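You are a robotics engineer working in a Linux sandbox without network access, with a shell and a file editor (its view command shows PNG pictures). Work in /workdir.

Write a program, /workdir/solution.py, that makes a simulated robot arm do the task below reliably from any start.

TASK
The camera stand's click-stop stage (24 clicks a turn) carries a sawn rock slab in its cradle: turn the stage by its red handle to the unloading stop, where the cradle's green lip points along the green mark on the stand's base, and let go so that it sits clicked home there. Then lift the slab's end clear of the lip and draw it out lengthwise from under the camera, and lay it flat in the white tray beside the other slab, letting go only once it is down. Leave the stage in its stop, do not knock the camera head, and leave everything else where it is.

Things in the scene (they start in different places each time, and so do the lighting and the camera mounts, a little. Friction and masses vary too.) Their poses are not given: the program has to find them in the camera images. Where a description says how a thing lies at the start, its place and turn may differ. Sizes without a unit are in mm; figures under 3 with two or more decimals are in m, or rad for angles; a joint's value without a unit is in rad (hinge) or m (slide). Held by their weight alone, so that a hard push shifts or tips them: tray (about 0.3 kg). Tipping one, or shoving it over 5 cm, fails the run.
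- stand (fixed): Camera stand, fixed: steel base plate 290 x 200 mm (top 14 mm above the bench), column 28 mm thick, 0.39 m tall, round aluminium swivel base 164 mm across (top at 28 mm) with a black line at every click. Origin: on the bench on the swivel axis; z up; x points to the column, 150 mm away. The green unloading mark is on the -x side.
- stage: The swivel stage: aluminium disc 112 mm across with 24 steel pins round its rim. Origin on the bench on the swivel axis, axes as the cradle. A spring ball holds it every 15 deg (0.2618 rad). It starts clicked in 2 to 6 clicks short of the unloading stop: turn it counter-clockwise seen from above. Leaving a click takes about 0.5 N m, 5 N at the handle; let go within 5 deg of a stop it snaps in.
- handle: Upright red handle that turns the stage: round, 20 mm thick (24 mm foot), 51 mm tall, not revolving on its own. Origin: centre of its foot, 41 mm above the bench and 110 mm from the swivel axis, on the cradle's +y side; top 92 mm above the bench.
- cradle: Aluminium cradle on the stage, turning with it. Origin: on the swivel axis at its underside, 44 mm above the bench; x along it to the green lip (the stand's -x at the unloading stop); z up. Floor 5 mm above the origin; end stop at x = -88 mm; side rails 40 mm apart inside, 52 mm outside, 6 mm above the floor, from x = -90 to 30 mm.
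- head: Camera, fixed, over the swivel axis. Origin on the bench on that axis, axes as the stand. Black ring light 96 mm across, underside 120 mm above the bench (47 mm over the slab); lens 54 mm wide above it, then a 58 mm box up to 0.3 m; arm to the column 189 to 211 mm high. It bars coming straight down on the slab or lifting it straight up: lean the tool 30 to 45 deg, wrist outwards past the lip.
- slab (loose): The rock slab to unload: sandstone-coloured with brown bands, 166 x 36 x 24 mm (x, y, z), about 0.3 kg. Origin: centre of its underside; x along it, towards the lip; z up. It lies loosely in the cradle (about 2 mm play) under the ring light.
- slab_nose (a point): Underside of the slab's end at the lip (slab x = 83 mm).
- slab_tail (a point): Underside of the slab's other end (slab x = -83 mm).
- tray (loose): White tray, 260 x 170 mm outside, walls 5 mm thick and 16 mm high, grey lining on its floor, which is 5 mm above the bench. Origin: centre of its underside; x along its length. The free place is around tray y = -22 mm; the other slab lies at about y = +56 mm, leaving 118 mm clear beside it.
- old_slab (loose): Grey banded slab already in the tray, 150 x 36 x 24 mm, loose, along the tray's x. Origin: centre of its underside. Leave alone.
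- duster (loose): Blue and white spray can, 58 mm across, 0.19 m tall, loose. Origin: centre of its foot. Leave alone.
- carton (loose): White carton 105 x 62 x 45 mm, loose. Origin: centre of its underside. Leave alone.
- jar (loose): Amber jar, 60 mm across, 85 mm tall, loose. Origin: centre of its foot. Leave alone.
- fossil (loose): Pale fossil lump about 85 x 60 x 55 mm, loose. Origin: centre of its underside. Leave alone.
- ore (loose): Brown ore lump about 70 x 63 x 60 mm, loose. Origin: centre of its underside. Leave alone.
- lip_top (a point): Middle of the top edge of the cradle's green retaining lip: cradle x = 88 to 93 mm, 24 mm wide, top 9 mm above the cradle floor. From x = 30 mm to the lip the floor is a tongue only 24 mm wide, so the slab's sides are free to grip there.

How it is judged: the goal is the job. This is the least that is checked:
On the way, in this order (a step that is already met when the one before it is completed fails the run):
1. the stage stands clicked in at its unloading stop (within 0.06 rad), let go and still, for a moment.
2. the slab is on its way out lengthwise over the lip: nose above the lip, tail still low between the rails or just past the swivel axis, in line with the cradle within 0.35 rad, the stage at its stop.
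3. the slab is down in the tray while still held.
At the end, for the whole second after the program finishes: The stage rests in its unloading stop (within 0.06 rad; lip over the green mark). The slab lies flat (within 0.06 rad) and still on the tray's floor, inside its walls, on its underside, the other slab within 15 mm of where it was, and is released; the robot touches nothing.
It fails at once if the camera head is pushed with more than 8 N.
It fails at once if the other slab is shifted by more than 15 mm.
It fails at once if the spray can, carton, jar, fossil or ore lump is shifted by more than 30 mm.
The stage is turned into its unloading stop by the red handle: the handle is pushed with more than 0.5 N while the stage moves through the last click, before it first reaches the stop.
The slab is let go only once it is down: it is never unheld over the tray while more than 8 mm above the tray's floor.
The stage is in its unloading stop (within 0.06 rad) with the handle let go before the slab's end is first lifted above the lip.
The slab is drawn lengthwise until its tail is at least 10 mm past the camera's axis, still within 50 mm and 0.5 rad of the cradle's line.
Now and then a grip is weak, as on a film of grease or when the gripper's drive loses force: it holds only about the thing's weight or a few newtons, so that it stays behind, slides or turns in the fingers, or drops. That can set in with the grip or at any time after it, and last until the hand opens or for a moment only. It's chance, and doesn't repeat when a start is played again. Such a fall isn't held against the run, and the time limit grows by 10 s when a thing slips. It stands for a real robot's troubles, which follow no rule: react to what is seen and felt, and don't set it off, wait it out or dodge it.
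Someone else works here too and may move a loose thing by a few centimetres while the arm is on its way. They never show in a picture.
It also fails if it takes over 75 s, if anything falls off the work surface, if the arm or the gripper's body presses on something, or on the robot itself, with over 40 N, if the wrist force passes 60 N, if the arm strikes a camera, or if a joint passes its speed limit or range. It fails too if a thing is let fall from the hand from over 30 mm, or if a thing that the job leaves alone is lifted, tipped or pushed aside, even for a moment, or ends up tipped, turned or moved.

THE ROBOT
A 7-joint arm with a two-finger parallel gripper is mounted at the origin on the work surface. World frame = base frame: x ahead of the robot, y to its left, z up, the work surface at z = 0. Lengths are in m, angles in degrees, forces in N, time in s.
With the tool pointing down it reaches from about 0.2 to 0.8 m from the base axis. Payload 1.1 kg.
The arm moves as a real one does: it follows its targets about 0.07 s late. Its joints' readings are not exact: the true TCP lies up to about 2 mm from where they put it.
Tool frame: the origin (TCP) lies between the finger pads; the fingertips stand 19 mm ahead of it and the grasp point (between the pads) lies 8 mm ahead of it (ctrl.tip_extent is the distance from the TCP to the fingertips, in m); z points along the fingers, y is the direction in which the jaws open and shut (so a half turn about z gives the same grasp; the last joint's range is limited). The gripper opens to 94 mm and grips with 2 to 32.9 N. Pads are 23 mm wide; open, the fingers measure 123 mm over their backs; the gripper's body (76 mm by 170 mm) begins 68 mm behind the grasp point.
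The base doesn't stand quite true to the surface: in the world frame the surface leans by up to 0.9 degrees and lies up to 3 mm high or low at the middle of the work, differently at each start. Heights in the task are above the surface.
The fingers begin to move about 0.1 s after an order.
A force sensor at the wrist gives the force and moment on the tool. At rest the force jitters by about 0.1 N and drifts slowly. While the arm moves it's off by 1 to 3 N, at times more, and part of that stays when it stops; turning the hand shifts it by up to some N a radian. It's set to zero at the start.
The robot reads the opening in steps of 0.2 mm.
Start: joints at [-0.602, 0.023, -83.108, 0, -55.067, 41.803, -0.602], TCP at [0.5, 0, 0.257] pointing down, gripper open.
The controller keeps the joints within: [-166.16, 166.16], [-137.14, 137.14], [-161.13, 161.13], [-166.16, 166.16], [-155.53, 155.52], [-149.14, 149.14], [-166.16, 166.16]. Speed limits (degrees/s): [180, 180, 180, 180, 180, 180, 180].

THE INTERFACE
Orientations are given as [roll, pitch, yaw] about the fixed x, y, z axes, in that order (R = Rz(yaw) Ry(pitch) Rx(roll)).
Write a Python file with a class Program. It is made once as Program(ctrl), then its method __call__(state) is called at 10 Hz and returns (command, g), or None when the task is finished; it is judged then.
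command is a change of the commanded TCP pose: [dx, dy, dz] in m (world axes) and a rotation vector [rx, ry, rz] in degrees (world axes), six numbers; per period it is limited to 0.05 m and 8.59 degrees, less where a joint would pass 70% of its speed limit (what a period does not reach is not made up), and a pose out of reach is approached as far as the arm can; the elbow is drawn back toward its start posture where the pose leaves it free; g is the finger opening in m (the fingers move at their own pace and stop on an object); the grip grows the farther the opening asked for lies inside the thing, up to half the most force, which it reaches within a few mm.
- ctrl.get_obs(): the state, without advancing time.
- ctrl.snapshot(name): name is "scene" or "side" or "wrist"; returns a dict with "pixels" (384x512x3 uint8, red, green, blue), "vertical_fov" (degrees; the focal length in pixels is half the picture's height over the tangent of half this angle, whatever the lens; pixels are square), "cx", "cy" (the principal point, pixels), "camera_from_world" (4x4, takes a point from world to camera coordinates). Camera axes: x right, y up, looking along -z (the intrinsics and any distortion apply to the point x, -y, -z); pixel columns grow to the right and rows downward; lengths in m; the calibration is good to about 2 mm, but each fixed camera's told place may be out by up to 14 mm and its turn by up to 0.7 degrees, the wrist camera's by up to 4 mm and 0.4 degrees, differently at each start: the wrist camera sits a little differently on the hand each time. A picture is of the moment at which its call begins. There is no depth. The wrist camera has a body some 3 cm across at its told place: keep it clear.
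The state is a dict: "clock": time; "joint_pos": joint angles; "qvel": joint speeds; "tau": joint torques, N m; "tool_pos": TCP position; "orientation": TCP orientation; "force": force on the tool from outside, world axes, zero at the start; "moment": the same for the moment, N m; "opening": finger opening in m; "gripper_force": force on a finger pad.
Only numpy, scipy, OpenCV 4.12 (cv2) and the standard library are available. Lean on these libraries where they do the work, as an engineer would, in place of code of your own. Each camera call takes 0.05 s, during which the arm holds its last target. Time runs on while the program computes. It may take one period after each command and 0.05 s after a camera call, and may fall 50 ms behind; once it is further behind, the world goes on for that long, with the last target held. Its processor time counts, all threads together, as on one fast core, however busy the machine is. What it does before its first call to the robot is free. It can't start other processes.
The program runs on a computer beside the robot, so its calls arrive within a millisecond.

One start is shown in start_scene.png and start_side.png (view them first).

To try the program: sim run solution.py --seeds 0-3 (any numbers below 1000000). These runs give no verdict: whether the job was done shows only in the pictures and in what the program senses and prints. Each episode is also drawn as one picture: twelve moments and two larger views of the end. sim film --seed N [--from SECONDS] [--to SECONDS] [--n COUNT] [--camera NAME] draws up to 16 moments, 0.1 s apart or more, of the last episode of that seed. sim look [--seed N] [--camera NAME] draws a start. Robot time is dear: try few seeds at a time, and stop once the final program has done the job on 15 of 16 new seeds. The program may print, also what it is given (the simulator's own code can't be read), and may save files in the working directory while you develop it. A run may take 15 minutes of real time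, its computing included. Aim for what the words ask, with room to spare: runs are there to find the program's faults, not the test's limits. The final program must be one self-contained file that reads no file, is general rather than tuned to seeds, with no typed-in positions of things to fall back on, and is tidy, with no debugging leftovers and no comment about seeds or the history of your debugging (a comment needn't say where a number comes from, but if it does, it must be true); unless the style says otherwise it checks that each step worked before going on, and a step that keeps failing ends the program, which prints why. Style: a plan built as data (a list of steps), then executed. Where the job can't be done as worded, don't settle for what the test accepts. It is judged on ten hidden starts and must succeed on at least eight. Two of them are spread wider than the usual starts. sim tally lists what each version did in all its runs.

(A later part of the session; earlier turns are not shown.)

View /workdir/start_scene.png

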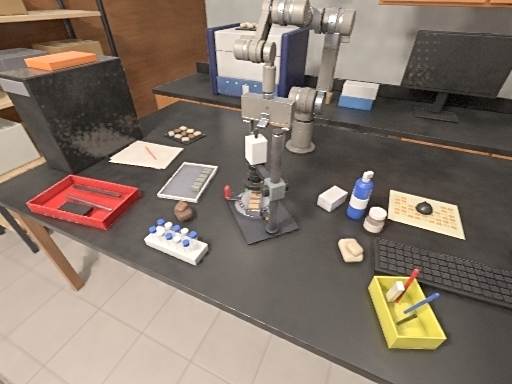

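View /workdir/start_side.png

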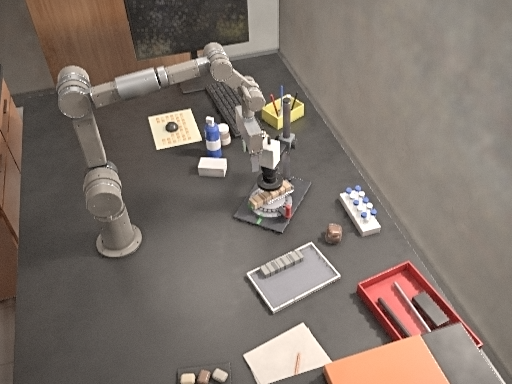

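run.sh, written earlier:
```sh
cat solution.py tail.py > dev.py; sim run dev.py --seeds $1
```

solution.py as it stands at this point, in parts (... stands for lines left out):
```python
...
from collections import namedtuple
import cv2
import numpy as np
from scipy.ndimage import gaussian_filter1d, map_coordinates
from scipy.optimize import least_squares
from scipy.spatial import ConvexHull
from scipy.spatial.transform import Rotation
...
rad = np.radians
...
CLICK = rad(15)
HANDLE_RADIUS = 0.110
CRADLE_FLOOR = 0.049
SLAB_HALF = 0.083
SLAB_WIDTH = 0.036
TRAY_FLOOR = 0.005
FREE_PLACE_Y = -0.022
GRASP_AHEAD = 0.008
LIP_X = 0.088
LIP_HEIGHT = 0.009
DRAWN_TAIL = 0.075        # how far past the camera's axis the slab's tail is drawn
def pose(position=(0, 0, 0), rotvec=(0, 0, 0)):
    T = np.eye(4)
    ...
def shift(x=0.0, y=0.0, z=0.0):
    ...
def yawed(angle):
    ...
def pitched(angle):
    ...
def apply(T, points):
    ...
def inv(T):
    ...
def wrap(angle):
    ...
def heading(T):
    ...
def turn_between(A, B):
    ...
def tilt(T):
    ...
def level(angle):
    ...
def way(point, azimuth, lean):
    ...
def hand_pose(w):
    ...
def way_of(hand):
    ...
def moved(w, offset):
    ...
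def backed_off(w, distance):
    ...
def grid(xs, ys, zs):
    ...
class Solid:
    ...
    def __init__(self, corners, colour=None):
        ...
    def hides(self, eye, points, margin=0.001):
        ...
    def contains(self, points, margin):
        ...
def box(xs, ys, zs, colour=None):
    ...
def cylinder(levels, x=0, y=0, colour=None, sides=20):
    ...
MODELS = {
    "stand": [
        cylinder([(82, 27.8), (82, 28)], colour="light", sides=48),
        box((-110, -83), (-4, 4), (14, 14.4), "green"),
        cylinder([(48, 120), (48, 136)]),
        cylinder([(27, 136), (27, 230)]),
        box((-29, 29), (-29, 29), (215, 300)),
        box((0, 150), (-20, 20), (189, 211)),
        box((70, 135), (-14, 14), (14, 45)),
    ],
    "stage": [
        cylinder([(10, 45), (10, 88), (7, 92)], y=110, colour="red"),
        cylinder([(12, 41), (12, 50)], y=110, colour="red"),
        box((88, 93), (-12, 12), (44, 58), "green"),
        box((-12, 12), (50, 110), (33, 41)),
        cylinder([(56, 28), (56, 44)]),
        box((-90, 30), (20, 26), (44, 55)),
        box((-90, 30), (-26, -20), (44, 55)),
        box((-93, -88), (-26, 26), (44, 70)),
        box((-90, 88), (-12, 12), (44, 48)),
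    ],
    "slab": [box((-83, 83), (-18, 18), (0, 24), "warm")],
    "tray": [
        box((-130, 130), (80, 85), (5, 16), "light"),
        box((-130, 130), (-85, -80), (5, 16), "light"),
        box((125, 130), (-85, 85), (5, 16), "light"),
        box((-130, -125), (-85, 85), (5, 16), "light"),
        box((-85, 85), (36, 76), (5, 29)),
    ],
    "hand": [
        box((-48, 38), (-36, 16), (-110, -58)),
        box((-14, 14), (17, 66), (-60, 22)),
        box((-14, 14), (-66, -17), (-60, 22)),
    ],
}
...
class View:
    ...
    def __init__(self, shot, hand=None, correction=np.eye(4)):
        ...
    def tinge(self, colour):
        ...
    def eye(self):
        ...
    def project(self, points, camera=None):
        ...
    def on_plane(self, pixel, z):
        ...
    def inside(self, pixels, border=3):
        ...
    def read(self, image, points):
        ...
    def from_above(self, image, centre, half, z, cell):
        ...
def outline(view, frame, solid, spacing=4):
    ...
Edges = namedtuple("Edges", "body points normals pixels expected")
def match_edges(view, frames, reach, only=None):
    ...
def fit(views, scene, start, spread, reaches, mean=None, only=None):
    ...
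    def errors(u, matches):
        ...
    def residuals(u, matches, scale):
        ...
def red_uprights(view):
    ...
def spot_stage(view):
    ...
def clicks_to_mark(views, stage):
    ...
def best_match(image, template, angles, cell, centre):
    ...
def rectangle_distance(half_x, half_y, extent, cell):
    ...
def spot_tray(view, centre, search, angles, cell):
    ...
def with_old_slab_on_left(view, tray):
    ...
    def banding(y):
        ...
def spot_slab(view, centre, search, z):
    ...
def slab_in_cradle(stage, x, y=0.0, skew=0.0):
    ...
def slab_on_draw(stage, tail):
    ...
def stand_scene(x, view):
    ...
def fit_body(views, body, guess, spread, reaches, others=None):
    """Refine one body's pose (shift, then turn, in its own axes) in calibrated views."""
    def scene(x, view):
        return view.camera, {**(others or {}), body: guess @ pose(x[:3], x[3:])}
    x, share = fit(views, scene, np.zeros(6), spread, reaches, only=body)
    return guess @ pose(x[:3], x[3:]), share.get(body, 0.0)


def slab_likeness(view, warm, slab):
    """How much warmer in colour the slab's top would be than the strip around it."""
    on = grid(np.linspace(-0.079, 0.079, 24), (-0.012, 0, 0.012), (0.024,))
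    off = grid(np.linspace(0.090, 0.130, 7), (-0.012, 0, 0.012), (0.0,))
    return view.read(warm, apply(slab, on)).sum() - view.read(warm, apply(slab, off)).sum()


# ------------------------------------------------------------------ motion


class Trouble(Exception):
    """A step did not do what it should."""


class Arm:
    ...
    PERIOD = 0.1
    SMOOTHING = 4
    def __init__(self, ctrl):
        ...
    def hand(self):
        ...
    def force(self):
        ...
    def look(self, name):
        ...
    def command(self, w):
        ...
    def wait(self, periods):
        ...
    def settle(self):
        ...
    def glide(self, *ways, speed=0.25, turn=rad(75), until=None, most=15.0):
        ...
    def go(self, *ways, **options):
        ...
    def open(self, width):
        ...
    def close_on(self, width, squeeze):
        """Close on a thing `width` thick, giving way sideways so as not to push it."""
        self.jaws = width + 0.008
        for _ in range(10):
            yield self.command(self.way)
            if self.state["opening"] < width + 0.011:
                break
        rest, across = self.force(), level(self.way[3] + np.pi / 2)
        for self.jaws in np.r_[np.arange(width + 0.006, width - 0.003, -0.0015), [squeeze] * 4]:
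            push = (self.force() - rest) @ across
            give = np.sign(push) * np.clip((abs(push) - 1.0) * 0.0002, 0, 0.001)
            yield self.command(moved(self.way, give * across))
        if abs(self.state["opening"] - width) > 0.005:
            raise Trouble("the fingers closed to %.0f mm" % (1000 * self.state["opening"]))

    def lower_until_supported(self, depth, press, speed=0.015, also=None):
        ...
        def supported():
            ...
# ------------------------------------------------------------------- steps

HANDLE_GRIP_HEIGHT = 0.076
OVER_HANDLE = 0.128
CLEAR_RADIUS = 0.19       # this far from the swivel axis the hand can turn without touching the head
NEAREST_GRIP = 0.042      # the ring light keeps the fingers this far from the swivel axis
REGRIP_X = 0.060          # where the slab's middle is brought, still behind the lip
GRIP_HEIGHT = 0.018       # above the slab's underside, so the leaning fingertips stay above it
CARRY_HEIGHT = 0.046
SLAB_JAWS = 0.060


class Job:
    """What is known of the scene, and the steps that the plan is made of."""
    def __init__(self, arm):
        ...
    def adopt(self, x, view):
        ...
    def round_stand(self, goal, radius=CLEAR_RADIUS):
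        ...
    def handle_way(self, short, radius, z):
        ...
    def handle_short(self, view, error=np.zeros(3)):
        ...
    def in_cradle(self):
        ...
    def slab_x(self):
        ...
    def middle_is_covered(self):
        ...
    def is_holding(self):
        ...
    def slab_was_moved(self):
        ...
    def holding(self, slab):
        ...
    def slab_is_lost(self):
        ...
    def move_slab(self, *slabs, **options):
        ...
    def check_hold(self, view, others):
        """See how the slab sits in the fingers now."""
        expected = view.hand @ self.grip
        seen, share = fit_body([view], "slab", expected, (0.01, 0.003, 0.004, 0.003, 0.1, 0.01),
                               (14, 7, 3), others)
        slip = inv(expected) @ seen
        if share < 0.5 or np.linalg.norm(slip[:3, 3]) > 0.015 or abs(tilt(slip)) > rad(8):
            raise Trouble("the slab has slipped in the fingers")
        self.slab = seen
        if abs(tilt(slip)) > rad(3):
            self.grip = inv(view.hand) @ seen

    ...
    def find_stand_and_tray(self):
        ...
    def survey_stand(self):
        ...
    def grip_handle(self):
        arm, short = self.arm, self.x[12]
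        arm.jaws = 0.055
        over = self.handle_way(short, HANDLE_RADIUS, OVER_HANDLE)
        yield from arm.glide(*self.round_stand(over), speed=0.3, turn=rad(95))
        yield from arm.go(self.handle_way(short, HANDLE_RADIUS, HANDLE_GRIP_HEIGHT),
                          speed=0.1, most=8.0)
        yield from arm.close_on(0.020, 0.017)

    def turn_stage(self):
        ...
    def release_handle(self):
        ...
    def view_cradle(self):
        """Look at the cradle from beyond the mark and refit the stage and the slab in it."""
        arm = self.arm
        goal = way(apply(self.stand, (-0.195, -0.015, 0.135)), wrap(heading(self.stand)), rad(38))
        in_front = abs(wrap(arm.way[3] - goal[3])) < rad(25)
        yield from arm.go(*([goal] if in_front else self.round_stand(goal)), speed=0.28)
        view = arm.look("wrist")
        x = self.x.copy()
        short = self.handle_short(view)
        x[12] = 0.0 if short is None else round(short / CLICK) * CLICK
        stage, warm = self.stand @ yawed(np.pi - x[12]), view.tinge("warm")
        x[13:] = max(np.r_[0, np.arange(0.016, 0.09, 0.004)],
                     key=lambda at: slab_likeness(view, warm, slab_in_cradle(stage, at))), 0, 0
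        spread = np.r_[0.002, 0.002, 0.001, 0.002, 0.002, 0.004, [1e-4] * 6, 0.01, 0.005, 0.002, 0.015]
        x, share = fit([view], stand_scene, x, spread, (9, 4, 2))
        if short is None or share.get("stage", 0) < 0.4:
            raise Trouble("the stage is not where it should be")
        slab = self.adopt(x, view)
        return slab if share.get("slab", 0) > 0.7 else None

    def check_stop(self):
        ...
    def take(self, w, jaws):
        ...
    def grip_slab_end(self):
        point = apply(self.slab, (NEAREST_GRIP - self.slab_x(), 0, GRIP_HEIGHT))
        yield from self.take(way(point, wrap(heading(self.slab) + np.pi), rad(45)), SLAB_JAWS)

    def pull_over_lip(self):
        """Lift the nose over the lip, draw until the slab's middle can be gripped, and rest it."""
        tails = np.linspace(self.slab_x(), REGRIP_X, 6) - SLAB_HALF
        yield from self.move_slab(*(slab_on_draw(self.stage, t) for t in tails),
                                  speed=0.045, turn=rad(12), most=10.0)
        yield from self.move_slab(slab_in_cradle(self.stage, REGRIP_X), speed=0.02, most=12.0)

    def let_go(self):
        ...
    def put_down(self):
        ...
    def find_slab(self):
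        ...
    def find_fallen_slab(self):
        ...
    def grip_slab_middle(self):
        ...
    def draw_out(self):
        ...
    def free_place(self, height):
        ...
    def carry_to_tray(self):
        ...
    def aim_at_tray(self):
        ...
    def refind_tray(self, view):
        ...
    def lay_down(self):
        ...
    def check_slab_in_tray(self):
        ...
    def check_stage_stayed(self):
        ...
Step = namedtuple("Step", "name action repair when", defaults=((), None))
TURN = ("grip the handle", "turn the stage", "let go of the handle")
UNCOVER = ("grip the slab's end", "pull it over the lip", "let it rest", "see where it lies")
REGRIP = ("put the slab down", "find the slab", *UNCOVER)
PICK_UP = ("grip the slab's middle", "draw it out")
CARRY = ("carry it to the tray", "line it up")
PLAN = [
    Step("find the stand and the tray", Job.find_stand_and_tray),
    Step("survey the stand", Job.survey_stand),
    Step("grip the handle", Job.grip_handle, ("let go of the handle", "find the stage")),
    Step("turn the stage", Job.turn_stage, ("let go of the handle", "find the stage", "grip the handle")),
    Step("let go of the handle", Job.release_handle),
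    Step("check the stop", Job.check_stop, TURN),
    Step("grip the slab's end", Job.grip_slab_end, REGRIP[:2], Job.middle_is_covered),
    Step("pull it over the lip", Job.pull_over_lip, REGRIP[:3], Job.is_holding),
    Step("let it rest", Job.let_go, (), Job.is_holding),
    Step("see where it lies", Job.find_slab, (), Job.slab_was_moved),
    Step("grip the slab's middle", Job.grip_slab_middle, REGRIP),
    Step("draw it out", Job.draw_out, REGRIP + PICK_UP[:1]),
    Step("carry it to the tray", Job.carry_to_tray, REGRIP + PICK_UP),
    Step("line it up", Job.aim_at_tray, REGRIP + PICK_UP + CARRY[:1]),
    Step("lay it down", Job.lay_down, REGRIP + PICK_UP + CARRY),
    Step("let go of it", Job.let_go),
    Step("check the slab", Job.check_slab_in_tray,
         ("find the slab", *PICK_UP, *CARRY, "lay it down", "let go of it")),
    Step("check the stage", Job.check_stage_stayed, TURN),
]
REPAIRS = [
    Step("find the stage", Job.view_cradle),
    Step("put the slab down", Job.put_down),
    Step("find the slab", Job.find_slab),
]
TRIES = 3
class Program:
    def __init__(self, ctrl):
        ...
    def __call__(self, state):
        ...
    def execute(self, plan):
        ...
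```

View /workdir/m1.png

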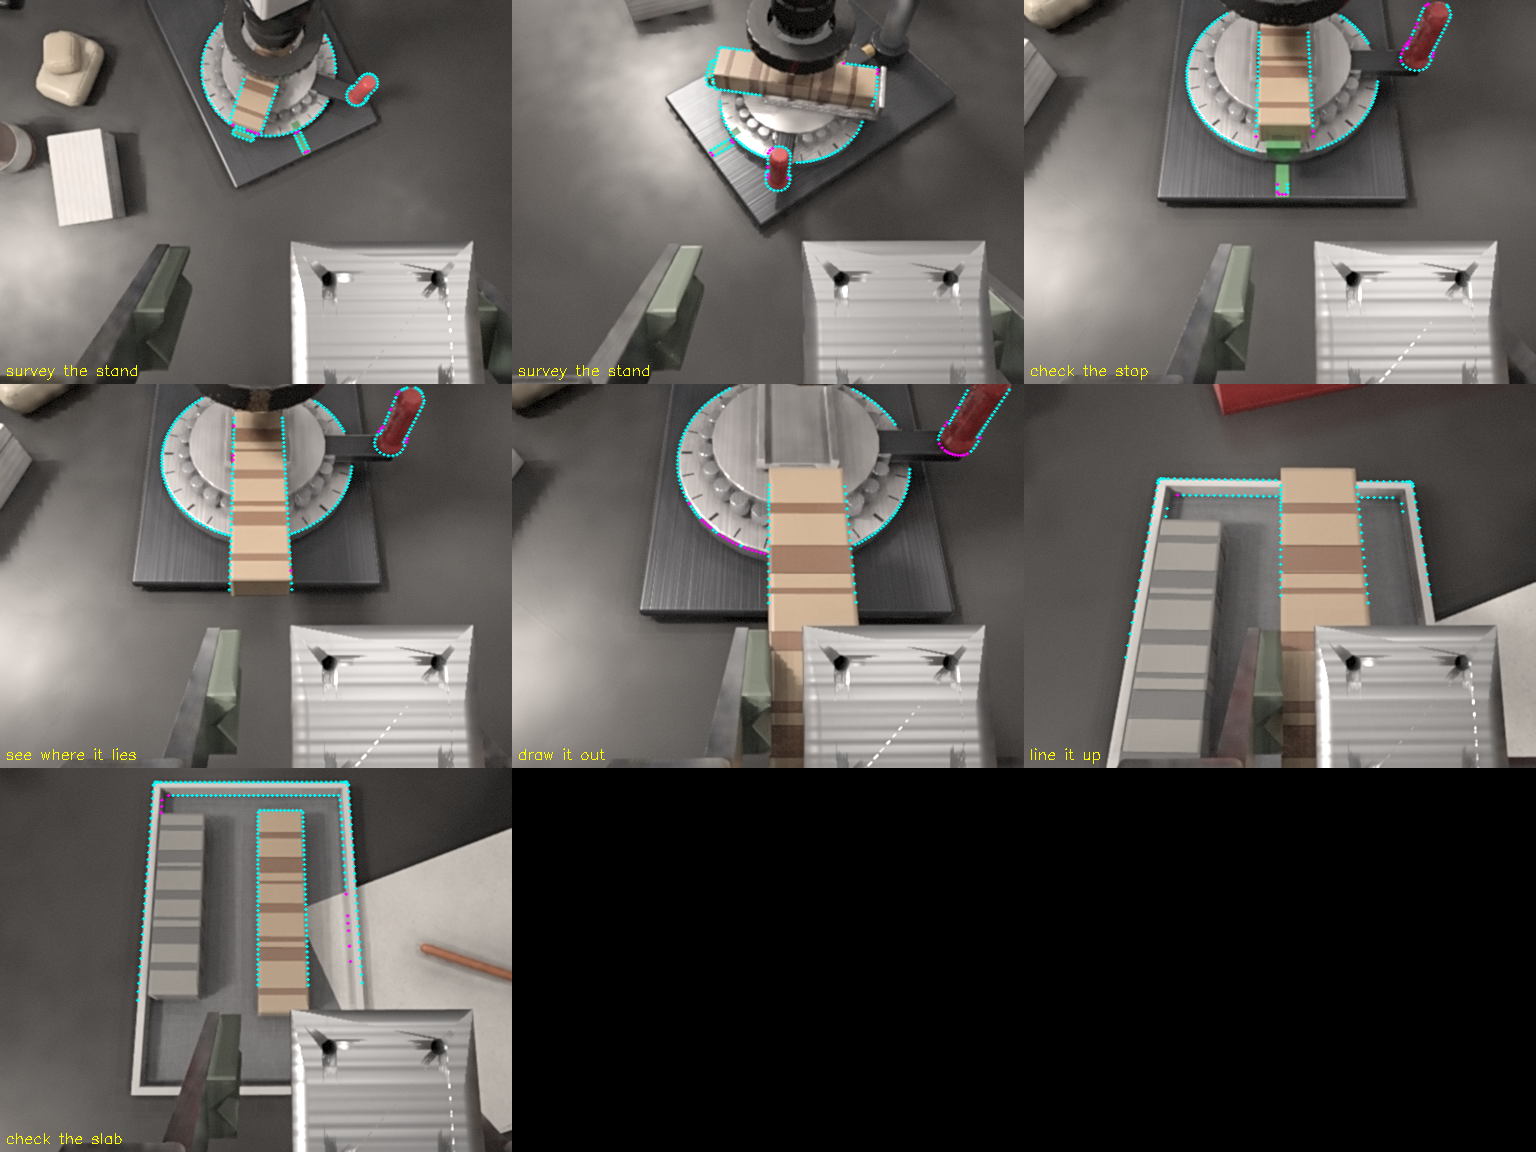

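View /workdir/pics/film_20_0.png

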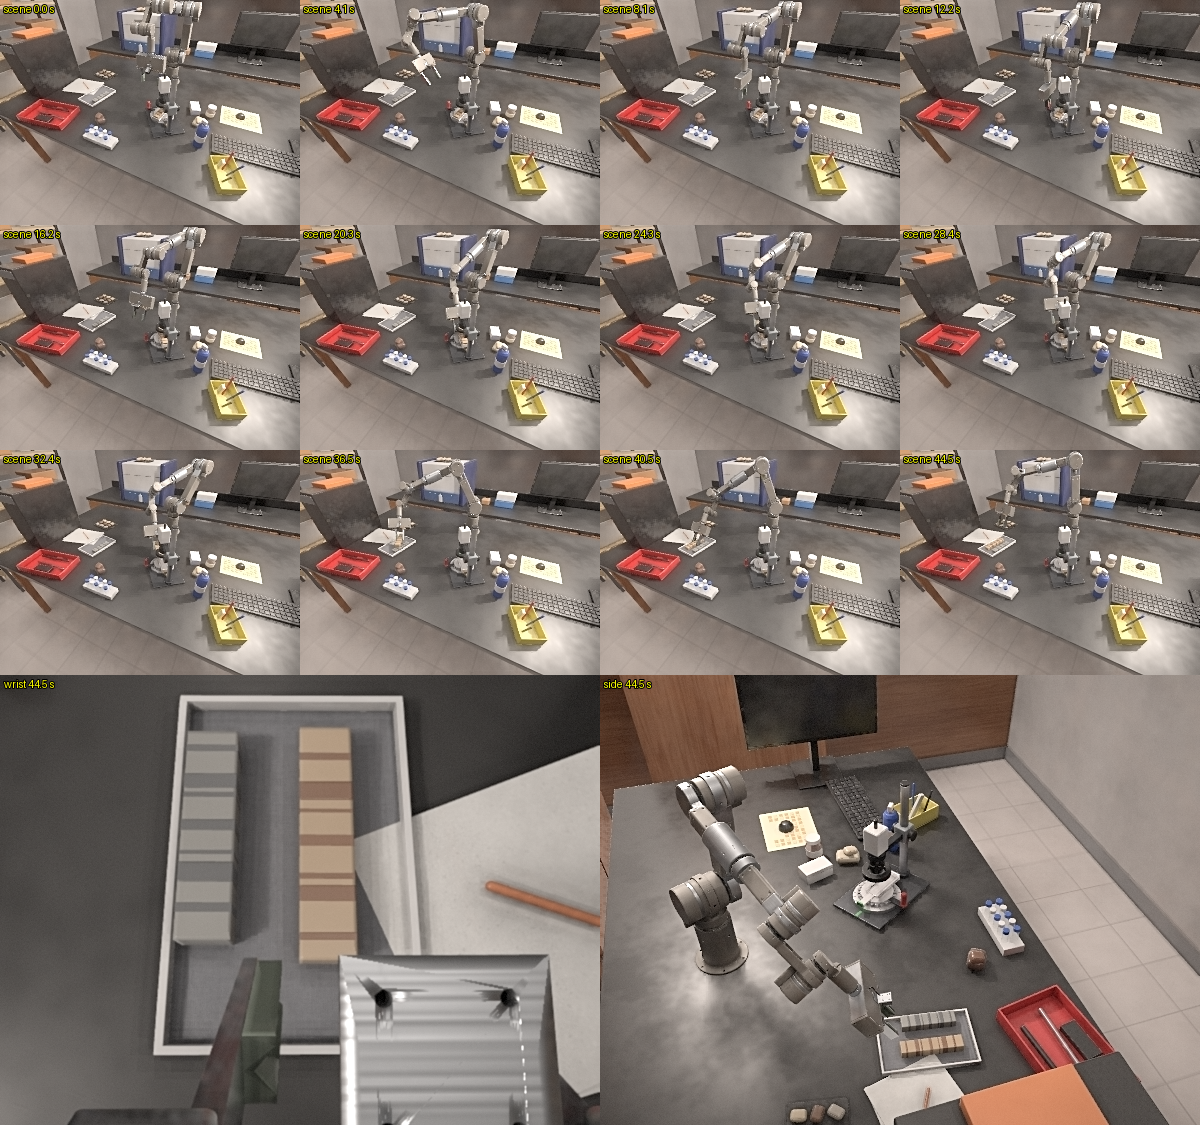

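```bash
cd /workdir; cat > ed.py <<'E'
def edit(pairs,f='solution.py'):
    s=open(f).read()
    for a,b in pairs:
        if isinstance(a,tuple):
            i=s.index(a[0]);j=s.index(a[1],i);s=s[:i]+b+s[j:]
        else:
            assert s.count(a)==1,(s.count(a),a); s=s.replace(a,b)
    open(f,'w').write(s)
E
python3 - <<'E'
from ed import edit
edit([
(('def slab_likeness','# ------------------------------------------------------------------ motion'),'''def likeliest_slab(view, poses):
    """Index of the pose whose outline best parts slab colour from the rest; near ties go to
    the earlier one."""
    warm, scores = view.tinge("warm"), []
    for slab in poses:
        points, normals = outline(view, slab, MODELS["slab"][0])
        pixels = view.project(apply(slab, points))
        inner, outer = (map_coordinates(warm, (pixels + d * normals).T[::-1], order=1) for d in (-4, 4))
        scores.append((inner - outer).sum())
    return int(np.argmax(np.array(scores) > max(scores) - 2))


'''),
('''        stage, warm = self.stand @ yawed(np.pi - x[12]), view.tinge("warm")
        x[13:] = max(np.r_[0, np.arange(0.016, 0.09, 0.004)],
                     key=lambda at: slab_likeness(view, warm, slab_in_cradle(stage, at))), 0, 0
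''','''        stage, places = self.stand @ yawed(np.pi - x[12]), np.r_[0, np.arange(0.016, 0.09, 0.004)]
        x[13:] = places[likeliest_slab(view, [slab_in_cradle(stage, at) for at in places])], 0, 0
'''),
("(-0.195, -0.015, 0.135)), wrap(heading(self.stand)), rad(38))","(-0.205, -0.015, 0.165)), wrap(heading(self.stand)), rad(33))"),
('''        seen, share = fit_body([view], "slab", expected, (0.01, 0.003, 0.004, 0.003, 0.1, 0.01),
                               (14, 7, 3), others)
''','''        guesses = [expected @ shift(x) for x in sorted(np.arange(-0.04, 0.041, 0.004), key=abs)]
        seen, share = fit_body([view], "slab", guesses[likeliest_slab(view, guesses)],
                               (0.01, 0.003, 0.004, 0.003, 0.1, 0.01), (10, 6, 3), others)
'''),
("np.linalg.norm(slip[:3, 3]) > 0.015","np.linalg.norm(slip[:3, 3]) > 0.02"),
("GRIP_HEIGHT = 0.018       # above the slab's underside, so the leaning fingertips stay above it",
 "END_GRIP_HEIGHT = 0.017   # above the slab's underside\nGRIP_HEIGHT = 0.021       # higher, so that the slab meets the tray before the leaning fingertips do"),
("(NEAREST_GRIP - self.slab_x(), 0, GRIP_HEIGHT))","(NEAREST_GRIP - self.slab_x(), 0, END_GRIP_HEIGHT))"),
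('''        yield from self.move_slab(slab_in_cradle(self.stage, REGRIP_X), speed=0.02, most=12.0)
''','''        yield from self.move_slab(shift(z=0.003) @ slab_in_cradle(self.stage, REGRIP_X),
                                  speed=0.03, turn=rad(12), most=12.0)
        yield from self.arm.lower_until_supported(0.009, 2.5, 0.012)
'''),
("yield from arm.glide(*self.round_stand(over), speed=0.3, turn=rad(95))","yield from arm.go(*self.round_stand(over), speed=0.3, turn=rad(85))"),
("arm.close_on(0.020, 0.017)","arm.close_on(0.020, 0.018)"),
("np.arange(width + 0.006, width - 0.003, -0.0015), [squeeze] * 4]","np.arange(width + 0.005, width - 0.002, -0.0015), [squeeze] * 4]"),
])
E
bash run.sh 1-4
```

```text
seed 1: ran (49.28 s, 0.38 s of it while the program computed)
  peaks (forces smoothed over 0.04 s; joint_speed as a share of its limit): {'wrist_N': 14.37, 'joint_speed': 0.7}
  printed:
    0.0-1.3 find the stand and the tray | open 94.0 gf 0.0 Fmax 1.9 [ -1.  -8. -75.   0. -61.  51.  -1.]
        fit None [ 615.1  139.3   -1.4   -0.5    3.4 6200.7   -3.    -0.4   -0.1   -0.6    3.6    0.8    0.     0.2   -0.7   -1.9] {'stand': 0.79, 'stage': 0.92, 'slab': 0.8}
        fit None [ 615.   139.2   -1.5   -0.2    3.3 7248.    -3.1   -0.1   -0.3   -0.6    3.7    0.8 1047.3   -0.5   -0.7   -2.1] {'stand': 0.94, 'stage': 0.99, 'slab': 0.95}
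    the stage is 4 clicks short of its stop
    1.3-5.4 survey the stand | open 94.0 gf 0.0 Fmax 3.4 [ -32.   35.  -56.   35.  -48.   62. -116.]
    5.4-11.7 grip the handle | open 18.8 gf 16.4 Fmax 6.9 [  2.  23. -80.   0. -43.  35.  97.]
    11.7-14.5 turn the stage | open 18.8 gf 16.5 Fmax 15.5 [  6.  40. -58.  -0. -38.  45.  41.]
    14.5-15.5 let go of the handle | open 60.0 gf 0.0 Fmax 5.9 [  6.  37. -54.  -0. -40.  49.  41.]
        fit None [ 614.6  139.8   -1.6   -0.7    3.7 7248.2   -3.1   -0.1   -0.3   -0.6    3.7    0.8   -1.4   -0.5    0.2    2.6] {'stand': 0.99, 'stage': 0.92, 'slab': 0.98}
    15.5-17.8 check the stop | open 60.0 gf 0.0 Fmax 2.0 [ -29.   -5. -105.   34.  -51.   27.  -91.]
    17.8-21.2 grip the slab's end | open 36.0 gf 16.3 Fmax 1.7 [ -16.   10. -110.   53.  -41.   16. -101.]
    21.2-24.9 pull it over the lip | open 36.0 gf 16.4 Fmax 4.1 [ -20.    5. -111.   46.  -43.   18.  -98.]
    24.9-25.9 let it rest | open 50.1 gf 0.0 Fmax 1.4 [ -24.    0. -112.   44.  -46.   20.  -97.]
        fit None [ 614.5  139.7   -1.5   -1.1    3.9 7248.3   -3.1   -0.1   -0.3   -0.6    3.7    0.8   -1.    58.6   -0.4    2.4] {'stand': 1.0, 'stage': 0.95, 'slab': 0.95}
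    25.9-26.9 see where it lies | open 50.1 gf 0.0 Fmax 1.9 [ -29.   -5. -105.   34.  -51.   27.  -91.]
    26.9-30.6 grip the slab's middle | open 60.0 gf 0.0 Fmax 1.8 [ -13.    8. -107.   41.  -41.   17.  -88.]
    30.6 s, grip the slab's middle: the arm cannot reach the pose
    30.6-31.4 put the slab down | open 60.0 gf 0.0 Fmax 1.8 [ -16.    3. -107.   39.  -44.   19.  -87.]
        fit None [ 614.4  139.6   -1.6   -1.4    4.2 7248.6   -3.1   -0.1   -0.3   -0.6    3.7    0.8   -1.8   58.6   -0.7    4.5] {'stand': 1.0, 'stage': 0.96, 'slab': 0.95}
    31.4-33.6 find the slab | open 60.0 gf 0.0 Fmax 1.5 [ -29.   -4. -105.   34.  -51.   27.  -91.]
    33.6-37.6 grip the slab's middle | open 36.0 gf 16.4 Fmax 1.9 [ -13.    7. -107.   41.  -41.   17.  -88.]
        fit slab [2.1 0.2 0.7 0.  0.1 1. ] {'slab': 1.0}
    37.6-40.0 draw it out | open 35.8 gf 16.4 Fmax 4.6 [ -29.    1. -114.   45.  -46.   21. -103.]
    40.0-43.4 carry it to the tray | open 35.8 gf 16.4 Fmax 4.8 [ -44.    8. -110.   47.  -32.    7.  -75.]
        fit slab [ 1.8  0.4  0.9  0.1 -9.8  2.1] {'slab': 1.0}
        fit tray [ -3.4  -0.7   0.3  -1.9   1.3 -15.2] {'tray': 0.95}
    43.4-43.4 line it up | open 35.8 gf 16.4 Fmax 0.0 [ -44.    8. -110.   47.  -32.    7.  -75.]
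    43.4-45.7 lay it down | open 35.8 gf 16.4 Fmax 3.8 [ -44.   13. -110.   52.  -31.    5.  -81.]
    45.7-46.7 let go of it | open 50.1 gf 0.0 Fmax 2.5 [ -47.    6. -113.   48.  -34.    6.  -79.]
        fit tray [-3.  -2.1  1.8 -1.9  1.7 -0.2] {'tray': 0.92}
        fit slab [5.4 1.4 4.7 3.3 6.4 3.2] {'slab': 1.0}
    46.7-47.7 check the slab | open 50.1 gf 0.0 Fmax 2.7 [ -47.   -6. -108.   25.  -43.   16.  -55.]
    47.7-47.9 check the stage | open 50.1 gf 0.0 Fmax 0.4 [ -47.   -6. -107.   25.  -43.   16.  -55.]
    done: the stage is in its stop and the slab lies in the tray
seed 2: ran (45.03 s, 0.38 s of it while the program computed)
  peaks (forces smoothed over 0.04 s; joint_speed as a share of its limit): {'wrist_N': 16.94, 'joint_speed': 0.71}
  printed:
    0.0-1.3 find the stand and the tray | open 94.0 gf 0.0 Fmax 1.9 [ -1.  -8. -76.   0. -61.  51.  -1.]
        fit None [ 535.4   18.6   -1.8    4.1   -3.1 5363.7    0.3   -1.1   -1.1    0.1   -0.3   -0.2    0.    -0.8    0.1   -2.3] {'stand': 0.85, 'stage': 0.89, 'slab': 0.84}
        fit None [ 535.5   18.5   -1.5    1.8   -3.1 6933.2    0.2   -1.    -0.9   -0.5   -0.5   -0.  1571.    -0.8    0.3   -2.5] {'stand': 0.95, 'stage': 0.92, 'slab': 0.99}
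    the stage is 6 clicks short of its stop
    1.3-5.9 survey the stand | open 94.0 gf 0.0 Fmax 2.5 [ -44.   26.  -67.   33.  -53.   58. -121.]
    5.9-12.6 grip the handle | open 18.8 gf 16.4 Fmax 3.0 [  -7.   -2. -106.    0.  -50.   26.  136.]
    12.6-16.6 turn the stage | open 18.8 gf 16.3 Fmax 18.6 [ -7.  23. -80.   1. -43.  35.  46.]
    16.6-17.6 let go of the handle | open 60.0 gf 0.0 Fmax 10.3 [ -7.  20. -76.   0. -45.  39.  46.]
        fit None [ 534.8   19.1   -1.7    2.3   -2.7 6933.8    0.2   -1.    -0.9   -0.5   -0.5   -0.    -4.    -1.3    0.9   16.2] {'stand': 0.96, 'stage': 0.89, 'slab': 0.89}
    17.6-19.9 check the stop | open 60.0 gf 0.0 Fmax 2.6 [ -50.  -26. -122.   33.  -59.   25.  -91.]
    19.9-23.4 grip the slab's end | open 36.0 gf 16.4 Fmax 1.7 [ -33.   -8. -129.   53.  -45.   12. -101.]
    23.4-27.3 pull it over the lip | open 36.0 gf 16.4 Fmax 4.5 [ -38.  -16. -130.   45.  -48.   14.  -96.]
    27.3-28.3 let it rest | open 50.1 gf 0.0 Fmax 3.5 [ -43.  -21. -130.   42.  -53.   17.  -95.]
        fit None [ 534.8   19.2   -1.6    2.5   -2.2 6934.1    0.2   -1.    -0.9   -0.5   -0.5   -0.    -1.8   57.7    0.5    9. ] {'stand': 1.0, 'stage': 0.98, 'slab': 0.89}
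    28.3-29.2 see where it lies | open 50.1 gf 0.0 Fmax 2.0 [ -50.  -27. -122.   33.  -59.   25.  -91.]
    29.2-32.5 grip the slab's middle | open 35.8 gf 16.4 Fmax 1.8 [ -28.  -12. -125.   41.  -46.   12.  -86.]
        fit slab [ 4.5 -0.4  2.2  0.  21.2 -0.9] {'slab': 1.0}
    32.5-34.9 draw it out | open 35.8 gf 16.4 Fmax 4.8 [ -49.  -21. -133.   44.  -53.   19. -102.]
    34.9-38.7 carry it to the tray | open 35.8 gf 16.4 Fmax 4.7 [-71.  19. -97.  46. -38.  23. -97.]
        fit slab [ 4.7 -0.1  1.9  0.  20.2  2.6] {'slab': 1.0}
        fit tray [ 3.5  0.7 -5.7  2.   0.2 -5.6] {'tray': 0.82}
    38.7-38.7 line it up | open 35.8 gf 16.4 Fmax 0.0 [-71.  19. -97.  46. -38.  23. -97.]
    38.7-41.5 lay it down | open 35.8 gf 16.5 Fmax 5.8 [ -72.   25.  -96.   49.  -38.   20. -102.]
    41.5-42.5 let go of it | open 50.1 gf 0.0 Fmax 5.9 [ -75.   20.  -97.   46.  -40.   22. -101.]
        fit tray [ 0.5  0.5 -4.7  3.3 -0.1  3.1] {'tray': 0.79}
        fit slab [  1.1   0.7   3.2 -14.4  10.1   5.4] {'slab': 0.88}
    42.5-43.5 check the slab | open 50.1 gf 0.0 Fmax 1.9 [-76.  10. -93.  31. -46.  29. -87.]
    43.5-43.7 check the stage | open 50.1 gf 0.0 Fmax 0.4 [-76.  10. -92.  31. -46.  29. -87.]
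    done: the stage is in its stop and the slab lies in the tray
seed 3: ran (59.12 s, 1.17 s of it while the program computed)
  peaks (forces smoothed over 0.04 s; joint_speed as a share of its limit): {'wrist_N': 17.7, 'joint_speed': 0.71}
  printed:
    0.0-1.3 find the stand and the tray | open 94.0 gf 0.0 Fmax 2.4 [ -1.  -8. -76.   0. -61.  51.  -1.]
        fit None [ 562.9  -81.    -1.3    3.8   -5.  5542.    -1.6   -0.5   -0.4    1.2    2.1    0.5    0.1    0.8   -1.1  -10. ] {'stand': 0.76, 'stage': 0.83, 'slab': 0.77}
        fit None [ 562.8  -81.1   -1.     2.    -2.3 5279.7   -1.6   -0.4   -0.2    0.4    2.     0.5 -261.7    0.8   -0.8   -7.3] {'stand': 0.81, 'stage': 0.9, 'slab': 0.83}
    the stage is -1 clicks short of its stop
    1.3-5.1 survey the stand | open 94.0 gf 0.0 Fmax 3.8 [ -56.   29.  -63.   34.  -51.   59. -119.]
    5.1-11.4 grip the handle | open 18.8 gf 16.5 Fmax 3.4 [-19.   8. -96.   0. -47.  29. 114.]
    11.4-12.5 turn the stage | open 18.8 gf 16.5 Fmax 12.5 [ -17.    5. -100.   -0.  -48.   28.  130.]
    12.5-13.5 let go of the handle | open 60.0 gf 0.0 Fmax 10.1 [-17.   1. -96.   0. -51.  32. 130.]
        fit None [ 563.8  -78.3    0.2    2.    -2.7 5280.3   -1.6   -0.4   -0.2    0.4    2.     0.5   -3.6    0.9   -0.6   -8.4] {'stand': 0.73, 'stage': 1.0, 'slab': 0.98}
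    13.5-15.7 check the stop | open 60.0 gf 0.0 Fmax 2.6 [  38.  -10. -110.  -33.  -55.   29.  100.]
    15.7-19.2 grip the slab's end | open 36.0 gf 16.4 Fmax 2.3 [  24.    7. -114.  -52.  -45.   19.  108.]
    19.2-22.9 pull it over the lip | open 36.0 gf 16.4 Fmax 7.2 [  29.    3. -114.  -44.  -47.   21.  106.]
    22.9-23.9 let it rest | open 50.1 gf 0.0 Fmax 1.4 [  33.   -1. -113.  -43.  -50.   23.  105.]
        fit None [ 563.7  -77.8    1.1    2.2   -3.  5280.7   -1.6   -0.4   -0.2    0.5    2.     0.5   -2.9   60.4    0.5    7.3] {'stand': 0.88, 'stage': 0.9, 'slab': 1.0}
    23.9-24.8 see where it lies | open 50.1 gf 0.0 Fmax 1.8 [  38.   -9. -109.  -33.  -55.   29.  100.]
    24.8-28.1 grip the slab's middle | open 35.8 gf 16.4 Fmax 1.8 [  21.    3. -112.  -40.  -45.   18.   95.]
        fit slab [ 0.9  1.5  2.  -0.1  4.5 -0.2] {'slab': 1.0}
    28.1-30.4 draw it out | open 35.8 gf 16.4 Fmax 4.9 [  37.    1. -114.  -42.  -49.   24.  110.]
    30.4-31.8 carry it to the tray | open 35.8 gf 29.8 Fmax 18.8 [   4.  -19. -132.  -36.  -45.   -7.   58.]
    31.8 s, carry it to the tray: the hand met something in its way
    31.8-33.1 put the slab down | open 50.1 gf 0.0 Fmax 11.7 [  11.  -28. -133.  -36.  -48.    2.   62.]
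        fit None [ 563.8  -77.8    1.4    2.2   -3.2 5280.8   -1.6   -0.4   -0.2    0.5    2.     0.5   -0.2   84.     0.     0. ] {'stand': 0.8, 'stage': 0.83, 'slab': 0.0}
        fit slab [ -1.8   1.5  10.4 -19.1 150.  -27.5] {'slab': 0.8}
        fit slab [ -1.8  -2.8 -11.4 -19.2 147.6 -27.1] {'slab': 0.8}
        fit slab [  -6.2  -11.8  -33.3 -311.9  117.   -12.1] {'slab': 0.96}
    33.1-39.1 find the slab | open 50.1 gf 0.0 Fmax 3.0 [ -27.  -45. -129.   12.  -62.    9.  -25.]
    39.1-43.8 grip the slab's middle | open 38.0 gf 15.6 Fmax 2.5 [  18.  -19. -134.  -34.  -46.   10.   82.]
        fit slab [ -2.3  -4.   -1.5   0.1 -40.4   3.7] {'slab': 0.57}
    43.8-45.2 draw it out | open 38.0 gf 15.4 Fmax 4.1 [  14.  -20. -126.  -24.  -50.   14.   69.]
    45.2-45.9 carry it to the tray | open 38.0 gf 15.7 Fmax 17.9 [  -1.  -20. -125.  -18.  -47.    8.   46.]
    45.9 s, carry it to the tray: the hand met something in its way
    45.9-49.0 put the slab down | open 50.1 gf 0.0 Fmax 11.0 [   6.  -23. -128.  -21.  -49.   10.   55.]
        fit slab [ 11.3   2.7  19.4  18.4 273.2  -0.1] {'slab': 0.99}
        fit slab [  2.5  -0.8  -2.5  18.  273.   -0. ] {'slab': 0.98}
        fit slab [ -6.6  -3.7 -24.4  29.9 272.1 -86.7] {'slab': 0.98}
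    49.0-51.6 find the slab | open 50.1 gf 0.0 Fmax 2.2 [ -11.  -55. -133.   -0.  -67.    7.    0.]
    51.6-56.0 grip the slab's middle | open 35.8 gf 16.5 Fmax 2.1 [   9.  -21. -135.  -33.  -43.    5.   68.]
        fit slab [  1.    1.8   1.6   0.  -10.    0.5] {'slab': 0.98}
    56.0-57.4 draw it out | open 35.8 gf 16.4 Fmax 5.3 [  -3.  -15. -118.  -11.  -49.   15.   40.]
    57.4-57.8 carry it to the tray | open 36.6 gf 16.4 Fmax 13.3 [  -7.  -13. -117.   -9.  -48.   14.   35.]
    57.8 s, carry it to the tray: the hand met something in its way
    giving up: 'carry it to the tray' failed 3 times
seed 4: ran (45.13 s, 0.38 s of it while the program computed)
  peaks (forces smoothed over 0.04 s; joint_speed as a share of its limit): {'wrist_N': 15.88, 'joint_speed': 0.71}
  printed:
    0.0-1.3 find the stand and the tray | open 94.0 gf 0.0 Fmax 2.6 [ -1.  -8. -76.   0. -61.  51.  -1.]
        fit None [ 606.8  123.    -0.4   -0.2    2.9 5362.7   -0.6    1.8   -0.6    2.3    1.7   -0.2   -0.3    1.3   -0.7  -12.6] {'stand': 0.86, 'stage': 0.89, 'slab': 0.88}
        fit None [ 606.9  123.    -0.5   -0.6    2.3 6934.1   -0.8    1.9   -0.6    2.     1.4    0.  1571.2    0.6   -0.9  -10.7] {'stand': 0.96, 'stage': 0.96, 'slab': 0.97}
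    the stage is 6 clicks short of its stop
    1.3-5.4 survey the stand | open 94.0 gf 0.0 Fmax 3.4 [ -31.   32.  -58.   35.  -49.   61. -117.]
    5.4-12.8 grip the handle | open 18.6 gf 16.4 Fmax 9.5 [  5.   9. -95.   0. -46.  29. 148.]
    12.8-16.9 turn the stage | open 18.6 gf 16.5 Fmax 15.7 [  2.  33. -67.  -0. -40.  41.  55.]
    16.9-17.9 let go of the handle | open 60.0 gf 0.0 Fmax 3.7 [  2.  31. -63.  -0. -42.  45.  55.]
        fit None [ 607.3  124.1   -0.7   -1.3    2.7 6935.    -0.8    1.9   -0.6    2.     1.4    0.    -5.7    0.5    0.1    2. ] {'stand': 1.0, 'stage': 1.0, 'slab': 1.0}
    17.9-20.2 check the stop | open 60.0 gf 0.0 Fmax 3.0 [ -28.  -26. -122.   31.  -53.   18.  -72.]
    20.2-23.6 grip the slab's end | open 36.0 gf 16.4 Fmax 2.1 [ -13.   -2. -124.   56.  -36.    6.  -89.]
    23.6-27.4 pull it over the lip | open 36.0 gf 16.4 Fmax 7.5 [ -17.  -10. -126.   46.  -40.    8.  -82.]
    27.4-28.4 let it rest | open 50.1 gf 0.0 Fmax 7.7 [ -21.  -17. -127.   43.  -44.   11.  -79.]
        fit None [ 607.2  124.    -0.8   -1.7    3.  6936.4   -0.8    1.9   -0.6    2.     1.4    0.1   -9.1   58.1    2.3    0.5] {'stand': 1.0, 'stage': 0.97, 'slab': 1.0}
    28.4-29.3 see where it lies | open 50.1 gf 0.0 Fmax 1.5 [ -28.  -26. -122.   31.  -53.   19.  -72.]
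    29.3-32.7 grip the slab's middle | open 36.0 gf 16.4 Fmax 3.8 [ -10.   -3. -118.   38.  -38.    8.  -70.]
        fit slab [ 4.1  0.2  2.2  0.1 11.5  0.7] {'slab': 0.96}
    32.7-35.1 draw it out | open 36.0 gf 16.4 Fmax 4.6 [ -27.  -19. -132.   46.  -45.   12.  -88.]
    35.1-38.9 carry it to the tray | open 36.0 gf 16.4 Fmax 5.3 [ -61.   10. -109.   49.  -34.   13.  -86.]
        fit slab [0.4 0.5 2.5 0.1 8.1 4.6] {'slab': 0.98}
        fit tray [-2.  -2.4  3.6 -2.6  0.9 16.2] {'tray': 0.88}
    38.9-38.9 line it up | open 36.0 gf 16.4 Fmax 0.0 [ -61.   10. -109.   49.  -34.   13.  -86.]
    38.9-41.6 lay it down | open 36.0 gf 16.4 Fmax 5.2 [ -62.   15. -109.   53.  -34.   11.  -93.]
    41.6-42.6 let go of it | open 50.1 gf 0.0 Fmax 5.2 [ -65.    9. -111.   50.  -37.   12.  -91.]
        fit tray [-3.7 -1.6  4.5 -3.   1.7 -1.6] {'tray': 0.83}
        fit slab [ 3.2  1.2  4.1  1.9  0.2 11.6] {'slab': 1.0}
    42.6-43.6 check the slab | open 50.1 gf 0.0 Fmax 2.9 [ -65.   -3. -105.   29.  -45.   21.  -71.]
    43.6-43.8 check the stage | open 50.1 gf 0.0 Fmax 1.0 [ -65.   -3. -105.   29.  -45.   21.  -71.]
    done: the stage is in its stop and the slab lies in the tray
seed 1 drawn, picture: /workdir/pics/film_24_1.png
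seed 2 drawn, picture: /workdir/pics/film_24_2.png
seed 3 drawn, picture: /workdir/pics/film_24_3.png
seed 4 drawn, picture: /workdir/pics/film_24_4.png
4 run
```

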